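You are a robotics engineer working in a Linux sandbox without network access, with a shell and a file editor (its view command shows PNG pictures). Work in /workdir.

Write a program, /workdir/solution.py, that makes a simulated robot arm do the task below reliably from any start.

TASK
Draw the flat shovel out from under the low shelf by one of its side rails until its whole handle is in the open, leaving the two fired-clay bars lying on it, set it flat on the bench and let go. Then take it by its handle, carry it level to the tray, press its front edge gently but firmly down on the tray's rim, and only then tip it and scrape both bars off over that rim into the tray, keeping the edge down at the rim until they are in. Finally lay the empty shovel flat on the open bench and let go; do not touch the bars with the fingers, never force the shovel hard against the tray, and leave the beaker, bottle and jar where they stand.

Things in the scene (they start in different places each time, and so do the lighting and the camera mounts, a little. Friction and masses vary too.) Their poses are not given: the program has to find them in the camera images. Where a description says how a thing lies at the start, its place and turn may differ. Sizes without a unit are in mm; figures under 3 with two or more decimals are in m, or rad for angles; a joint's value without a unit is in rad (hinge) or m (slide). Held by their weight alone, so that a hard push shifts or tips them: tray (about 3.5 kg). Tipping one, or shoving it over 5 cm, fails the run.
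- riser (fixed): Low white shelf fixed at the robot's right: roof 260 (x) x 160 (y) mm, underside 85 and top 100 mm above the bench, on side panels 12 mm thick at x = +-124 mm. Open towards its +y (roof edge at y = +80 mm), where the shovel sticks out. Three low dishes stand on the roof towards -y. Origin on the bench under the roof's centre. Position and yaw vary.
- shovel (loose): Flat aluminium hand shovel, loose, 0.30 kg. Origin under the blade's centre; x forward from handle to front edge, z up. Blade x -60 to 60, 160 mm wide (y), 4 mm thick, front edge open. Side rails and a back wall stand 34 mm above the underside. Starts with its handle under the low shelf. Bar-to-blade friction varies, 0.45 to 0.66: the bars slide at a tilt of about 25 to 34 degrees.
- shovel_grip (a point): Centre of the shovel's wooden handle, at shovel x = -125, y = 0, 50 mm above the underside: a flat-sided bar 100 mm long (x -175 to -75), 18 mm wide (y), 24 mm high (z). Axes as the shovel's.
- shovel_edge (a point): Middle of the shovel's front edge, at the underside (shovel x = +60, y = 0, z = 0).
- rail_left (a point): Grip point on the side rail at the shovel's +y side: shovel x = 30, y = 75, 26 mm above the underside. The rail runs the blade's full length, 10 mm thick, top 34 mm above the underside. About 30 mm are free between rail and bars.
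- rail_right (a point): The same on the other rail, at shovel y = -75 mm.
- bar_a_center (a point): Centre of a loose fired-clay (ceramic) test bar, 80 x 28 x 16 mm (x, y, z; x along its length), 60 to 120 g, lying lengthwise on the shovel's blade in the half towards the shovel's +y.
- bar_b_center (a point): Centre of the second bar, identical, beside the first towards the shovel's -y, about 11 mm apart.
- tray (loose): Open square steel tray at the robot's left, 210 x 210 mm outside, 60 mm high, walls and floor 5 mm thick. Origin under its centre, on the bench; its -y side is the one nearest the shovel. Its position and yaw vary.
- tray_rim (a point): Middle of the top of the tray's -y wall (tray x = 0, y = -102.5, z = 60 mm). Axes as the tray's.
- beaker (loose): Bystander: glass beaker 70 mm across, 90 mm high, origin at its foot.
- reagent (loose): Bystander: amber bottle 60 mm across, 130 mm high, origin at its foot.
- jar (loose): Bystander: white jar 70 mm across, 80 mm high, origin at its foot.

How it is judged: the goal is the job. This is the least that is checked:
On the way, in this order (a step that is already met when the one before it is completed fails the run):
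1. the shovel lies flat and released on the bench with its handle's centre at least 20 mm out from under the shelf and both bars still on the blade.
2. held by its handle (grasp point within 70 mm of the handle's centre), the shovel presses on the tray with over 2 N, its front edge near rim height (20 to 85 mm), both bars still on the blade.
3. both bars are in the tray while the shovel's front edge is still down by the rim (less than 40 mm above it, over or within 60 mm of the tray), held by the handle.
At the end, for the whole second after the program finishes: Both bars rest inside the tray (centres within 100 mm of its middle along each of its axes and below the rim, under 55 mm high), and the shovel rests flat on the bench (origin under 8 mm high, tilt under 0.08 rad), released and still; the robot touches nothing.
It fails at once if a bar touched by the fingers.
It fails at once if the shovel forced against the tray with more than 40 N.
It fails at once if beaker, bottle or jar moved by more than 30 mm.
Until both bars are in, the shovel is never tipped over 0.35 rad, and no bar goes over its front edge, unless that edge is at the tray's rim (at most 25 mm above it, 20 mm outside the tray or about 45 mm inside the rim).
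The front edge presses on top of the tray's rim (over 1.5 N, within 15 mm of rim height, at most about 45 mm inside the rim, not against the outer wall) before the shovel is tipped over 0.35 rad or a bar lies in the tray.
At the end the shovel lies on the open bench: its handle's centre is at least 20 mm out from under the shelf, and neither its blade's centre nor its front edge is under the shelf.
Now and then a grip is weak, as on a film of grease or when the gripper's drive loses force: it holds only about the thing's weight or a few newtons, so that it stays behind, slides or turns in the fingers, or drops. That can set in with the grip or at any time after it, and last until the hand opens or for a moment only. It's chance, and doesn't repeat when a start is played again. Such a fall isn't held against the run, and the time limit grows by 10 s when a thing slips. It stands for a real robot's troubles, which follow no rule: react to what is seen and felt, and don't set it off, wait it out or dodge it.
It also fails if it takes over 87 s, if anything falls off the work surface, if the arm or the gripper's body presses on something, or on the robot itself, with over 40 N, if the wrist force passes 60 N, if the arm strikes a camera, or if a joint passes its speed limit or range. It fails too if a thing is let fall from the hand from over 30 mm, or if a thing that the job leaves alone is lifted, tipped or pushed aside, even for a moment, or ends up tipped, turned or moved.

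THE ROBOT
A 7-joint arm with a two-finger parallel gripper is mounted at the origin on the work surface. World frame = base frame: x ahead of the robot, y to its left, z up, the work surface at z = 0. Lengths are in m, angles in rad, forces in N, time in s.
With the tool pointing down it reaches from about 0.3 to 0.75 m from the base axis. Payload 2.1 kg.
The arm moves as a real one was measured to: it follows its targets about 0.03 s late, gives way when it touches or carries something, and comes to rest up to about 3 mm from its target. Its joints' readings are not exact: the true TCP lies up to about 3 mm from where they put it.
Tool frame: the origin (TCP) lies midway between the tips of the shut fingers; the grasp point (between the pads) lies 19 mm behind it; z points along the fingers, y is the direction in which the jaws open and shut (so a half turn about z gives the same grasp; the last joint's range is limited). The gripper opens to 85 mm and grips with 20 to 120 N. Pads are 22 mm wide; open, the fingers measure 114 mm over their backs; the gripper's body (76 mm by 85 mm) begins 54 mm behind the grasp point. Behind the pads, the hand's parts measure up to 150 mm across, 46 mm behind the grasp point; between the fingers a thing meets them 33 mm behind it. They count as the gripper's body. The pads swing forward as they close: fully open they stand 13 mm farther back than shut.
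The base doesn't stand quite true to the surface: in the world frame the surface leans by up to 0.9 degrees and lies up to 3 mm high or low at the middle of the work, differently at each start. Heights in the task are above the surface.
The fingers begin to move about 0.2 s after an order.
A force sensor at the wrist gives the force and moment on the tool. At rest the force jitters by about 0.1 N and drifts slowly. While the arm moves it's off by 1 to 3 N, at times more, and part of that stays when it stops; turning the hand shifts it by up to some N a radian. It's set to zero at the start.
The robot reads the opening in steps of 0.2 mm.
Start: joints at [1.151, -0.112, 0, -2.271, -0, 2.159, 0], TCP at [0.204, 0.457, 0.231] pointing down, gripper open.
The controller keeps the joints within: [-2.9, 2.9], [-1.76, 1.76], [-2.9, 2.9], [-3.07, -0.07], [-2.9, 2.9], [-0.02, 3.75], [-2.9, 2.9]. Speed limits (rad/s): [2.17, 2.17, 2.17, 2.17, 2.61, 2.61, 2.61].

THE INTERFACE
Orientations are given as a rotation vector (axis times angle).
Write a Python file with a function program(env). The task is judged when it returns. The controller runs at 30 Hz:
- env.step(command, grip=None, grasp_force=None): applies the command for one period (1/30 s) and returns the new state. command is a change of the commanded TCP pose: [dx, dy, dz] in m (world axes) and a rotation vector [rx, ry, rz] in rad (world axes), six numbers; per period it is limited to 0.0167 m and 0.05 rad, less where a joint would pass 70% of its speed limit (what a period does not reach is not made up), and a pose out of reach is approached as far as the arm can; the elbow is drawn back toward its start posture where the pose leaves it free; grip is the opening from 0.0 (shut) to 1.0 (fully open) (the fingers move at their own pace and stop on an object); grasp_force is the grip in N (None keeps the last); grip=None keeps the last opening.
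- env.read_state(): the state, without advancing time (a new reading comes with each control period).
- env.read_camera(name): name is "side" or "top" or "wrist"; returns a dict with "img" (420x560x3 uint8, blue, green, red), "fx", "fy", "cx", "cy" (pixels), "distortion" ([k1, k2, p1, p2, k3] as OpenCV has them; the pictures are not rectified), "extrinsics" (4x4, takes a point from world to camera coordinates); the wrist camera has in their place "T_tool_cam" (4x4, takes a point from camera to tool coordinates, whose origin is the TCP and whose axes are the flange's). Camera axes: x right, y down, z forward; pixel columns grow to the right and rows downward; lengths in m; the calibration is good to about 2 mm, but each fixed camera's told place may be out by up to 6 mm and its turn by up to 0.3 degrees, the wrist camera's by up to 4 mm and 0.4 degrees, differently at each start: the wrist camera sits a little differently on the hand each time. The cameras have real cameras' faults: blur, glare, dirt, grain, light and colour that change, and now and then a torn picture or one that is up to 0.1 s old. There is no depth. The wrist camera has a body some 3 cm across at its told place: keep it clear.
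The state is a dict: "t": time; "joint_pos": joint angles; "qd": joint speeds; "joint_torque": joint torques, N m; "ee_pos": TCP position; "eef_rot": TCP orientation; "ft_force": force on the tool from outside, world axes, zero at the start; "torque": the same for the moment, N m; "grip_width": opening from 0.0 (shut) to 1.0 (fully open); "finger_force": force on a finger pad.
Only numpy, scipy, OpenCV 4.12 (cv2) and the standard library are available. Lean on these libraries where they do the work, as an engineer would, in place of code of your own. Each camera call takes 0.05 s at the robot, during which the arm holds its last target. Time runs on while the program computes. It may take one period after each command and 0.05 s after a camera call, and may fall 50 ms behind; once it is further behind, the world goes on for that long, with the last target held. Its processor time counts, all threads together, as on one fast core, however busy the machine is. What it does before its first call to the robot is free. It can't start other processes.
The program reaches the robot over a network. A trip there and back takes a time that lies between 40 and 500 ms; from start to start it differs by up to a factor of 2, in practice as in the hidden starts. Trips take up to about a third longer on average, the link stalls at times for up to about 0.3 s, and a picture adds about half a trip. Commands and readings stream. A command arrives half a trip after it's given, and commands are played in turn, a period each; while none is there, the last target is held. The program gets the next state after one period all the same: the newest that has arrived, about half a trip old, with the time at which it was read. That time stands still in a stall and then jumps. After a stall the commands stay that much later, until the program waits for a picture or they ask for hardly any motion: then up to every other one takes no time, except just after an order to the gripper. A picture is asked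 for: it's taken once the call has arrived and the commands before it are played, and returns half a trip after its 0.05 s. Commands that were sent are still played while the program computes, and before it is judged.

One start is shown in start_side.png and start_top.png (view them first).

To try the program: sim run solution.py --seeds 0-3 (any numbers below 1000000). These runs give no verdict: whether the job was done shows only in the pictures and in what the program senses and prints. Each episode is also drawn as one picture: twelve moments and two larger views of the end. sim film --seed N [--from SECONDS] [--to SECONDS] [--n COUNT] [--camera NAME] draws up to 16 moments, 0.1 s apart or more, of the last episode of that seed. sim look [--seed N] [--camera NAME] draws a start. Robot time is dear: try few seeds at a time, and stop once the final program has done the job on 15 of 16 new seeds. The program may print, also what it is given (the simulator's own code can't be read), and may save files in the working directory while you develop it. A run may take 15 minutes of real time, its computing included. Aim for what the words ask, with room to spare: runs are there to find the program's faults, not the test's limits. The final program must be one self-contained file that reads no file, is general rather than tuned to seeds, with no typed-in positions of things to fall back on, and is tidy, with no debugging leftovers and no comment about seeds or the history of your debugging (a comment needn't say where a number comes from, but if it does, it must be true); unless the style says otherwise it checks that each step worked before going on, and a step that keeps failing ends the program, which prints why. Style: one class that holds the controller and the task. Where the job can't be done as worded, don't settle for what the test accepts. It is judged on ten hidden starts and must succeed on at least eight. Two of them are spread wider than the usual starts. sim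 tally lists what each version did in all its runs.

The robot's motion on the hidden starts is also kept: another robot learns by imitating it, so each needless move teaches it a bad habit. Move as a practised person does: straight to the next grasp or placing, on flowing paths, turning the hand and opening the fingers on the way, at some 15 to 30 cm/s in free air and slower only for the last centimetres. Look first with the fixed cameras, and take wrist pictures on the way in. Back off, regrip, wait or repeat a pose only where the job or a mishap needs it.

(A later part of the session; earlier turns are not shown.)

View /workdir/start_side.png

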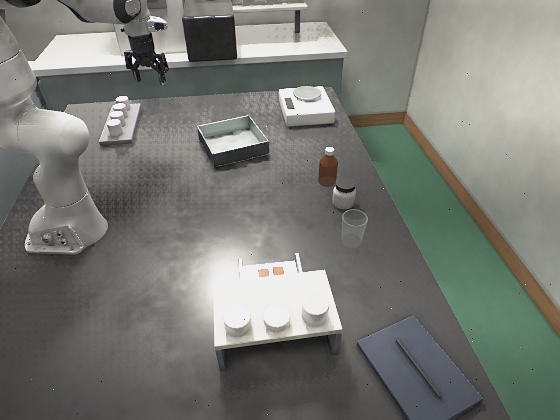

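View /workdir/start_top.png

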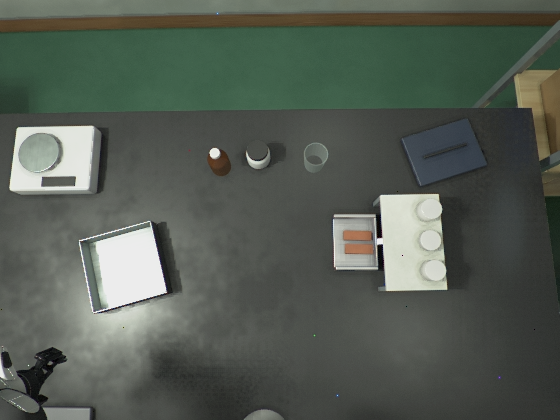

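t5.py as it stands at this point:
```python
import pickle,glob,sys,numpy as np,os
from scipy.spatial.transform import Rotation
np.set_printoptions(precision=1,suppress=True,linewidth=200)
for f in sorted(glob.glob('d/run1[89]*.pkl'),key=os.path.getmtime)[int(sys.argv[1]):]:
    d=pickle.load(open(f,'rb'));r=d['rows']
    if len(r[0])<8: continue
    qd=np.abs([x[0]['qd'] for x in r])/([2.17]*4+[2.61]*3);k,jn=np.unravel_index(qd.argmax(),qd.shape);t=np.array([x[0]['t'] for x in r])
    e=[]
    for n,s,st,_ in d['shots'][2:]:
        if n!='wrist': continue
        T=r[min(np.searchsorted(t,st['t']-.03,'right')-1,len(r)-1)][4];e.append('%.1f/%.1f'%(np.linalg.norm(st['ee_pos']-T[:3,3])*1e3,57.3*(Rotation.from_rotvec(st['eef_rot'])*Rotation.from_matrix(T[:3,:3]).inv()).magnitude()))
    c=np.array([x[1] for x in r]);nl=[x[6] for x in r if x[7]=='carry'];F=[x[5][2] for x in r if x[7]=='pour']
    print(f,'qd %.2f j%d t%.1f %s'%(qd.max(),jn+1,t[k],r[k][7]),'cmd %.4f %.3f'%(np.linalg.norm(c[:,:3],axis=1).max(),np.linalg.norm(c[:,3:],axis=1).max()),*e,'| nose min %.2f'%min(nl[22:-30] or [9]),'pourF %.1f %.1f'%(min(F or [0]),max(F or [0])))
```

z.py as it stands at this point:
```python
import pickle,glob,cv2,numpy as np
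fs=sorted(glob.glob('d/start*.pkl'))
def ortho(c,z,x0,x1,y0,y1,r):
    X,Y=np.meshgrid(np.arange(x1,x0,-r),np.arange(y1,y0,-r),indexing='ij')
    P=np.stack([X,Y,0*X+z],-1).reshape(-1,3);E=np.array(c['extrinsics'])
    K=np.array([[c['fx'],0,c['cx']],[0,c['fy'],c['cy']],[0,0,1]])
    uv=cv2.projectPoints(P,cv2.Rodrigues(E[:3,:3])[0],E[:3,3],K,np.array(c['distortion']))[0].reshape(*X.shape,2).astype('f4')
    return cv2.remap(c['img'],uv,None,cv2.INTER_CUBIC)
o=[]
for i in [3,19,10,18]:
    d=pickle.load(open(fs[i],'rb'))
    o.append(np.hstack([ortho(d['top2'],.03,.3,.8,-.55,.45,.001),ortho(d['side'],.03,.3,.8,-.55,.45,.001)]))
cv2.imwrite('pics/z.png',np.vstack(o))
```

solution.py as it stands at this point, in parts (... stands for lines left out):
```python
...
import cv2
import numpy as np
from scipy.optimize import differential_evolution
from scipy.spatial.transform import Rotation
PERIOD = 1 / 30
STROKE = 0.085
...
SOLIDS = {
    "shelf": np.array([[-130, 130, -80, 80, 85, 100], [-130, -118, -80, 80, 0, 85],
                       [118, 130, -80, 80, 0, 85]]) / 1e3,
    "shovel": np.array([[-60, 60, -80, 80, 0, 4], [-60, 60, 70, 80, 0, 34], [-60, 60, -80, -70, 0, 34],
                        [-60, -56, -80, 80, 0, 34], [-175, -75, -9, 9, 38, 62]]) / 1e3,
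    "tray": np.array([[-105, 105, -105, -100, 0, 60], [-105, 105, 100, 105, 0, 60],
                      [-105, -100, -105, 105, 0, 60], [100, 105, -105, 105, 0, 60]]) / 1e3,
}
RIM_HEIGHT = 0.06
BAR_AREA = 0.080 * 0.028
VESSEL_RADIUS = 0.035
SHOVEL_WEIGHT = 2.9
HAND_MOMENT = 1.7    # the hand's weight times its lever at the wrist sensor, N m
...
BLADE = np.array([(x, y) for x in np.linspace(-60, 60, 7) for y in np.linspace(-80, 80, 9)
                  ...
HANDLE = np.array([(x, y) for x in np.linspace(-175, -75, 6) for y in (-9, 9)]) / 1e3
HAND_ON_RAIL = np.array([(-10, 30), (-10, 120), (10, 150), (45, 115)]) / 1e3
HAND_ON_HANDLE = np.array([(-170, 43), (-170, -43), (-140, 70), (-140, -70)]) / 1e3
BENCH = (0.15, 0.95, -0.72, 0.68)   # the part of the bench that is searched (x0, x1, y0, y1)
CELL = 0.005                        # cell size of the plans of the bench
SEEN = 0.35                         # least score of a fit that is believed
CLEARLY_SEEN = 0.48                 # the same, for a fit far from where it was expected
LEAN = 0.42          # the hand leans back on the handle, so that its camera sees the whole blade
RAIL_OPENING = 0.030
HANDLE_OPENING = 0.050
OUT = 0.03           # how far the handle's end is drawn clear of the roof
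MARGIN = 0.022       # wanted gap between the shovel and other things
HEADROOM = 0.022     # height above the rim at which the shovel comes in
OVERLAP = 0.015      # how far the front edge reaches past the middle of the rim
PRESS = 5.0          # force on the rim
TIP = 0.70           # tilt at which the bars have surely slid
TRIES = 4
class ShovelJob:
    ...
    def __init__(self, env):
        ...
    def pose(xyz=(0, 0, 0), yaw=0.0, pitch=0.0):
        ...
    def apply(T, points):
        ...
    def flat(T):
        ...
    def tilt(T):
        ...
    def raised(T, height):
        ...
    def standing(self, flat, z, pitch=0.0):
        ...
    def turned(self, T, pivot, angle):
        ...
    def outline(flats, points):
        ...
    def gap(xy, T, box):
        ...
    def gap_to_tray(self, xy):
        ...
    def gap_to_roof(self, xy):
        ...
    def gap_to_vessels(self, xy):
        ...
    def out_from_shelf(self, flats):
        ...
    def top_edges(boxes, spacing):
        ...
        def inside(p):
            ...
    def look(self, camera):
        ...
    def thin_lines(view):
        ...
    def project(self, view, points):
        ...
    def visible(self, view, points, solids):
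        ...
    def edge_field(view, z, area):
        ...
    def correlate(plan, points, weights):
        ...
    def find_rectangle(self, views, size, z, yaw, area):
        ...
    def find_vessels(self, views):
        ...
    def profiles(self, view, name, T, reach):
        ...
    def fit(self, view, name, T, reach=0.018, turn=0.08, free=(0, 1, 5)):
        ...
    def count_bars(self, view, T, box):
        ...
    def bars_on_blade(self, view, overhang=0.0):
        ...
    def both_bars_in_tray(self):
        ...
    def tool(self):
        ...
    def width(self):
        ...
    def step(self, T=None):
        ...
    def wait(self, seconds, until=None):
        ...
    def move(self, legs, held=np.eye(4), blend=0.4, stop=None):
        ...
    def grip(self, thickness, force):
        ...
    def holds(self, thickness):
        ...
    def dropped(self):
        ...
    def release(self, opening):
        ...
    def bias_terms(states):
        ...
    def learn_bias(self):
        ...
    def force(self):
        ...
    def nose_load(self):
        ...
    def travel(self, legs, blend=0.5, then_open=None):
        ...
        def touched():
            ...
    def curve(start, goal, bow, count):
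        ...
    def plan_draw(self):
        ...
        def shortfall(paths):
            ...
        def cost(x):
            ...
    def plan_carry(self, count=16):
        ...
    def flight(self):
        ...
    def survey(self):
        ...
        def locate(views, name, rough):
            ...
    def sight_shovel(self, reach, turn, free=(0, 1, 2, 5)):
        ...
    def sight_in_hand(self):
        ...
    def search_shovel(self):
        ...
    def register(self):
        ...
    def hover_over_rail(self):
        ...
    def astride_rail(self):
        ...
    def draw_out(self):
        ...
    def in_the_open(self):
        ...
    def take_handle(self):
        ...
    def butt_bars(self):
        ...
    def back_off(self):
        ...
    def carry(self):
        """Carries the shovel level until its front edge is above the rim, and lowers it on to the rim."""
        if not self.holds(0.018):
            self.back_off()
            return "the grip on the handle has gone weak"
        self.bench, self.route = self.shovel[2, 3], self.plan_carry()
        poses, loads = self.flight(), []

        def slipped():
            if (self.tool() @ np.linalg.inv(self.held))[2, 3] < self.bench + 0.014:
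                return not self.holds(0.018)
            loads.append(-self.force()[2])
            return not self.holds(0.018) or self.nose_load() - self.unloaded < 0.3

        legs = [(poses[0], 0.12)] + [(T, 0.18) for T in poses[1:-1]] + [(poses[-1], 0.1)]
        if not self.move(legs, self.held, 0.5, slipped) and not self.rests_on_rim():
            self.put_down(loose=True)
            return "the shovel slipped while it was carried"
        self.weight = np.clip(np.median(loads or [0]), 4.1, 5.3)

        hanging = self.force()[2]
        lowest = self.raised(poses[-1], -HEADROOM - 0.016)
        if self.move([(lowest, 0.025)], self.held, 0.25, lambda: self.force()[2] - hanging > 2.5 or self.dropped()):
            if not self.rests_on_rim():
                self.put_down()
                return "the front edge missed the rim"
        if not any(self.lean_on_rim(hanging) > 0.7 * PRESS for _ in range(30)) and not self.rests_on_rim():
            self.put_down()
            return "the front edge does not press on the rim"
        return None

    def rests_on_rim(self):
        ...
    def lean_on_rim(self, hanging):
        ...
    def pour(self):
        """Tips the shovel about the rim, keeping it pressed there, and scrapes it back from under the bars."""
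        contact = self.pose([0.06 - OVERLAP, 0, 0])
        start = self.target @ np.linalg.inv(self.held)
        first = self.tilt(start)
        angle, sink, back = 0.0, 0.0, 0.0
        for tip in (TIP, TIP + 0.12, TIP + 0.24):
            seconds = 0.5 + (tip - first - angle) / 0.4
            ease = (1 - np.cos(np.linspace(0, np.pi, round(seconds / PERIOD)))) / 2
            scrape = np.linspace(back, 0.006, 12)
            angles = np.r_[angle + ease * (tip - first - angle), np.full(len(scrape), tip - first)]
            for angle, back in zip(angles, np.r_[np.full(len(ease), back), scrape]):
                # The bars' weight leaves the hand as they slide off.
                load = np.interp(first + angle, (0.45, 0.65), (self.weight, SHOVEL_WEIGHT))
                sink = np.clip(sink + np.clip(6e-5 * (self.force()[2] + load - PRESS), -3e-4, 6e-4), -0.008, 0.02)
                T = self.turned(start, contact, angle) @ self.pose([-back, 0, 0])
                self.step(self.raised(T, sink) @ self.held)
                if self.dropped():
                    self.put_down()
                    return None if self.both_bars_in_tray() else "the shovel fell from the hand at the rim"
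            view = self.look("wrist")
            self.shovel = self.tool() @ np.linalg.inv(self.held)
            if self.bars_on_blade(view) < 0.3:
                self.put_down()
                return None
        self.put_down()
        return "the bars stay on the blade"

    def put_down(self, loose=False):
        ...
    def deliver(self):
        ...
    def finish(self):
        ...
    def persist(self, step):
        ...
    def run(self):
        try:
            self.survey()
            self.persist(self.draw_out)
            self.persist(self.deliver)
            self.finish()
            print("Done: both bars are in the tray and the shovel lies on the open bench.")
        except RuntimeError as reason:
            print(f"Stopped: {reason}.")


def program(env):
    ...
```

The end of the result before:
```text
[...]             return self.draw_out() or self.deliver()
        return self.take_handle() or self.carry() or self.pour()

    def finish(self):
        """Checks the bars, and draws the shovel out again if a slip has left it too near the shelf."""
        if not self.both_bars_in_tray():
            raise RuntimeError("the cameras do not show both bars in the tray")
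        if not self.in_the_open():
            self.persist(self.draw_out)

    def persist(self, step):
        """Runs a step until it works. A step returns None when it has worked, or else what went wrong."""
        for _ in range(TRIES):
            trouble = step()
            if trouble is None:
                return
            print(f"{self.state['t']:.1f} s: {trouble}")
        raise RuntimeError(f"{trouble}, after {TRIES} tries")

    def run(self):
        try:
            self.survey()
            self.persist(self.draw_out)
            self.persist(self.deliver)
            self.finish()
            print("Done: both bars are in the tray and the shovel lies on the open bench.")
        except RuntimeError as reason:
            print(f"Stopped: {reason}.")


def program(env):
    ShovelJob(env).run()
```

```bash
cd /workdir; python3 - <<'E'
s=open('solution.py').read()
a='''                self.put_down()
                return "the front edge missed the rim"'''
assert s.count(a)==1
s=s.replace(a,'''                self.put_down()
                self.tray = self.tray @ self.pose([0, 0.012, 0])    # it must stand farther off than it seemed
                return "the front edge missed the rim"''')
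open('solution.py','w').write(s)
E
sim run solution.py --seeds 1000-1007 | grep -v printed: | tee r1.txt
cat > ends.py <<'E'
import re,sys,cv2,numpy as np
ims=[]
for sd,f in re.findall(r'seed (\d+) drawn, picture: (\S+)',open(sys.argv[1]).read()):
    m=cv2.imread(f)[675:].copy();cv2.putText(m,sd,(520,40),0,1,(0,255,255),2);ims.append(cv2.resize(m,None,fx=.85,fy=.85,interpolation=cv2.INTER_AREA))
cv2.imwrite('pics/ends.png',np.vstack([np.hstack(ims[i:i+2]) for i in range(0,len(ims),2)]))
E
python3 ends.py r1.txt
```

View /workdir/pics/ends.png

```text
seed 1000: ran (23.87 s, 0.59 s of it while the program computed)
  peaks (forces smoothed over 0.04 s; joint_speed as a share of its limit): {'wrist_N': 5.49, 'joint_speed': 0.5}
    Done: both bars are in the tray and the shovel lies on the open bench.
seed 1001: ran (24.07 s, 0.74 s of it while the program computed)
  peaks (forces smoothed over 0.04 s; joint_speed as a share of its limit): {'wrist_N': 9.75, 'joint_speed': 0.56}
    Done: both bars are in the tray and the shovel lies on the open bench.
seed 1002: ran (23.86 s, 0.68 s of it while the program computed)
  peaks (forces smoothed over 0.04 s; joint_speed as a share of its limit): {'wrist_N': 6.84, 'joint_speed': 0.53}
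    Done: both bars are in the tray and the shovel lies on the open bench.
seed 1003: ran (77.13 s, 0.61 s of it while the program computed)
  peaks (forces smoothed over 0.04 s; joint_speed as a share of its limit): {'wrist_N': 11.17, 'joint_speed': 0.59}
    23.9 s: the bars stay on the blade
    41.2 s: the bars stay on the blade
    58.6 s: the bars stay on the blade
    75.8 s: the bars stay on the blade
    Stopped: the bars stay on the blade, after 4 tries.
seed 1004: ran (30.02 s, 0.6 s of it while the program computed)
  peaks (forces smoothed over 0.04 s; joint_speed as a share of its limit): {'wrist_N': 5.86, 'joint_speed': 0.51}
    25.0 s: the bars stay on the blade
    Stopped: the two bars are no longer on the blade, and the fingers may not touch them.
seed 1005: ran (23.83 s, 0.96 s of it while the program computed)
  peaks (forces smoothed over 0.04 s; joint_speed as a share of its limit): {'wrist_N': 6.56, 'joint_speed': 0.48}
    6.4 s: the rail slipped from the fingers or the shovel was blocked
    Done: both bars are in the tray and the shovel lies on the open bench.
seed 1006: ran (22.99 s, 0.72 s of it while the program computed)
  peaks (forces smoothed over 0.04 s; joint_speed as a share of its limit): {'wrist_N': 7.5, 'joint_speed': 0.49}
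    Done: both bars are in the tray and the shovel lies on the open bench.
seed 1007: ran (27.92 s, 1.04 s of it while the program computed)
  peaks (forces smoothed over 0.04 s; joint_speed as a share of its limit): {'wrist_N': 8.32, 'joint_speed': 0.7}
    6.8 s: the rail slipped from the fingers or the shovel was blocked
    Done: both bars are in the tray and the shovel lies on the open bench.
seed 1000 drawn, picture: /workdir/pics/film_64_1000.png
seed 1001 drawn, picture: /workdir/pics/film_64_1001.png
seed 1002 drawn, picture: /workdir/pics/film_64_1002.png
seed 1003 drawn, picture: /workdir/pics/film_64_1003.png
seed 1004 drawn, picture: /workdir/pics/film_64_1004.png
seed 1005 drawn, picture: /workdir/pics/film_64_1005.png
seed 1006 drawn, picture: /workdir/pics/film_64_1006.png
seed 1007 drawn, picture: /workdir/pics/film_64_1007.png
8 run
```

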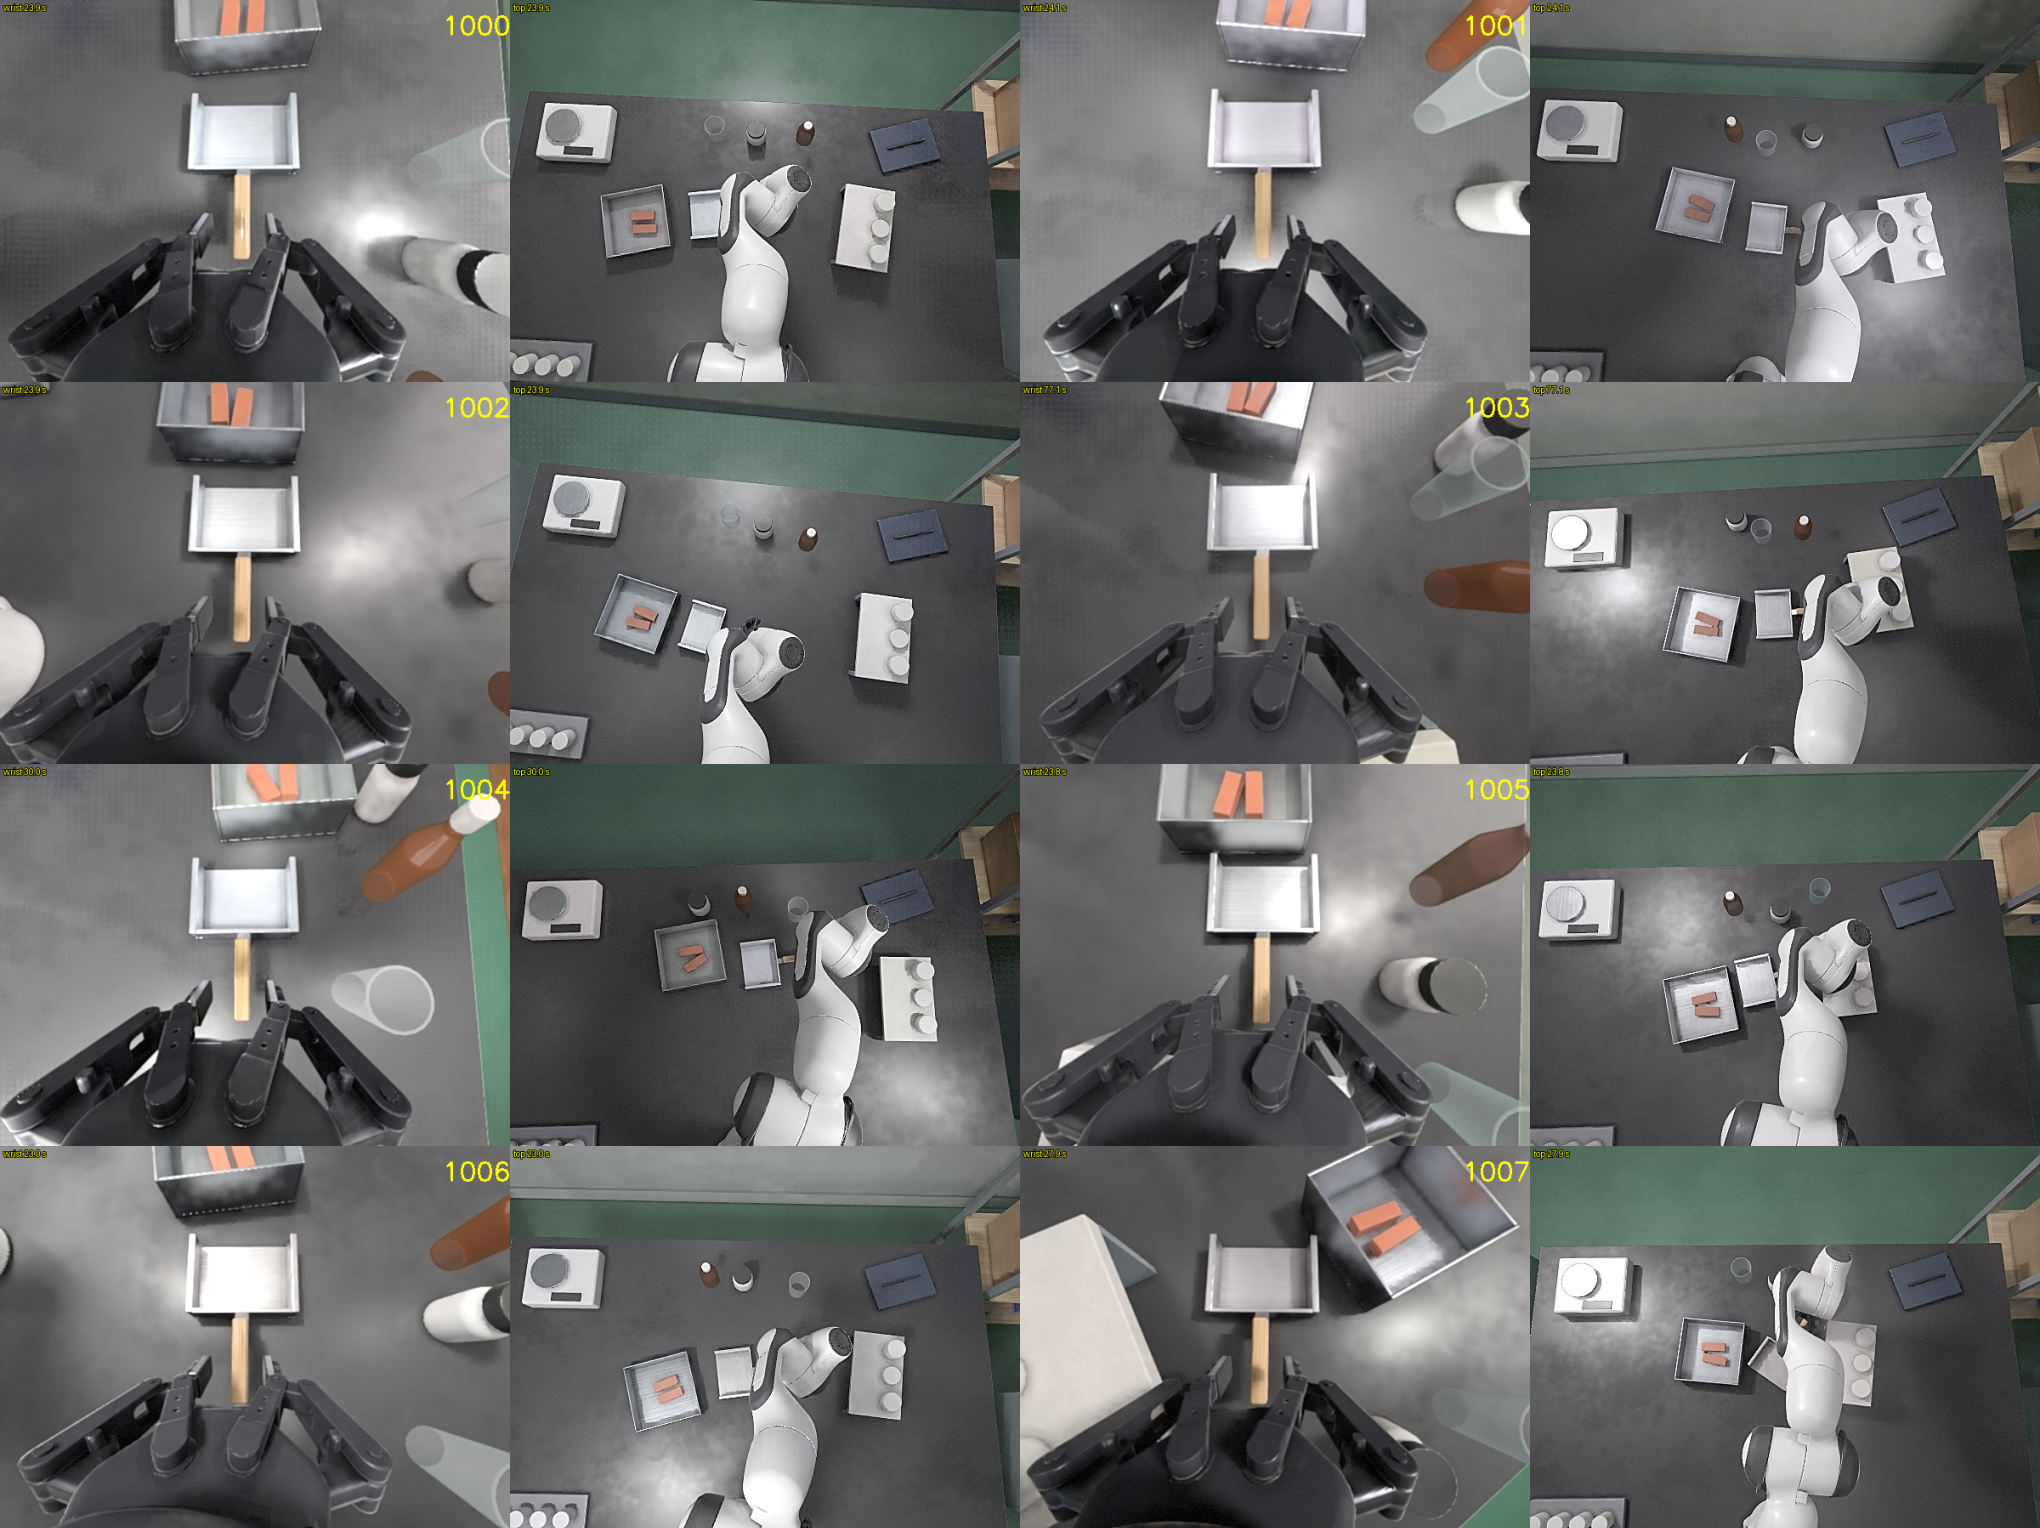

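```bash
cd /workdir; (sed 's/self.persist(self.deliver)/self.deliver()/; s/for tip in (TIP, TIP + 0.12, TIP + 0.24)/for tip in (TIP,)/' solution.py; cat log.py) > dev.py; sim run dev.py --seeds 1003,1004,1007 | grep -v -E "drawn|printed" | tee o1; python3 t5.py -3; i=0; for f in $(grep -o 'd/run.*pkl' o1); do python3 show.py $f; cp pics/shots.png pics/s$i.png; i=$((i+1)); done; python3 -c "
import cv2,numpy as np
cv2.imwrite('pics/z.png',np.vstack([cv2.imread('pics/s%d.png'%n) for n in range(3)]))"
```

View /workdir/pics/z.png

```text
seed 1003: ran (22.8 s, 0.78 s of it while the program computed)
  peaks (forces smoothed over 0.04 s; joint_speed as a share of its limit): {'wrist_N': 10.02, 'joint_speed': 0.55}
    Done: both bars are in the tray and the shovel lies on the open bench.
    
    0.0 survey 0.93 0.81 0.78 0.60 0.72 0.54 0.72 0.53 
    0.3 draw_out [-5 3 -1 y0.2 p-0.0 q0.79] draw[-14. 134.   0.] [1 -3 0 y0.2 p-0.0 q0.76] 
    7.8 take_handle [-0 -0 1 y1.0 p-0.0 q0.72] bars2.11 bars2.27 
    10.9 carry 
    13.8 pour bars1.24 
    16.6 put_down 
    19.6 back_off [-1 -0 0 y-0.5 p-0.0 q0.77] 
    21.2 finish bars2.11
    LOG d/run19345458.pkl
seed 1004: ran (23.67 s, 0.73 s of it while the program computed)
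  peaks (forces smoothed over 0.04 s; joint_speed as a share of its limit): {'wrist_N': 9.46, 'joint_speed': 0.51}
    Done: both bars are in the tray and the shovel lies on the open bench.
    
    0.0 survey 0.90 0.86 0.57 0.41 0.69 0.86 0.69 0.86 
    0.2 draw_out [4 -5 0 y0.4 p-0.0 q0.69] draw[  5. 135.   0.] [-0 -3 0 y0.0 p-0.0 q0.69] 
    8.1 take_handle [-1 -0 -1 y0.6 p-0.0 q0.55] bars1.08 bars1.18 bars1.94 bars1.97 
    11.5 carry 
    15.1 pour bars0.46 
    17.8 put_down 
    20.6 back_off [-2 -0 3 y-0.5 p-0.0 q0.59] 
    22.1 finish bars2.07
    LOG d/run19344313.pkl
seed 1007: ran (26.08 s, 1.32 s of it while the program computed)
  peaks (forces smoothed over 0.04 s; joint_speed as a share of its limit): {'wrist_N': 5.81, 'joint_speed': 0.76}
    Done: both bars are in the tray and the shovel lies on the open bench.
    
    0.0 survey 0.91 0.72 0.63 0.58 0.73 0.87 0.73 0.87 
    0.3 draw_out [4 -2 -2 y-0.6 p-0.0 q0.79] draw[-23.  78.  65.] [0 1 0 y-0.2 p-0.0 q0.70] 
    9.3 take_handle [0 -0 2 y-0.1 p-0.0 q0.81] bars2.32 bars2.35 
    12.4 carry 
    16.5 pour bars0.14 
    19.3 put_down 
    23.1 back_off [0 -1 0 y-0.0 p-0.0 q0.84] 
    24.5 finish bars2.13
    LOG d/run19349810.pkl
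3 run
d/run19344313.pkl qd 0.51 j4 t9.6 take_handle cmd 0.0100 0.034 1.2/0.0 0.9/0.1 0.8/0.1 4.7/0.4 1.2/0.1 | nose min 0.56 pourF -0.9 3.1
d/run19345458.pkl qd 0.53 j7 t18.0 put_down cmd 0.0100 0.037 1.0/0.1 0.7/0.1 0.8/0.1 4.6/0.6 1.6/0.1 | nose min 0.59 pourF -1.8 2.8
d/run19349810.pkl qd 0.76 j4 t10.5 take_handle cmd 0.0084 0.042 0.6/0.1 0.6/0.2 0.4/0.1 4.5/0.4 1.0/0.2 | nose min 0.52 pourF -2.1 3.7
```

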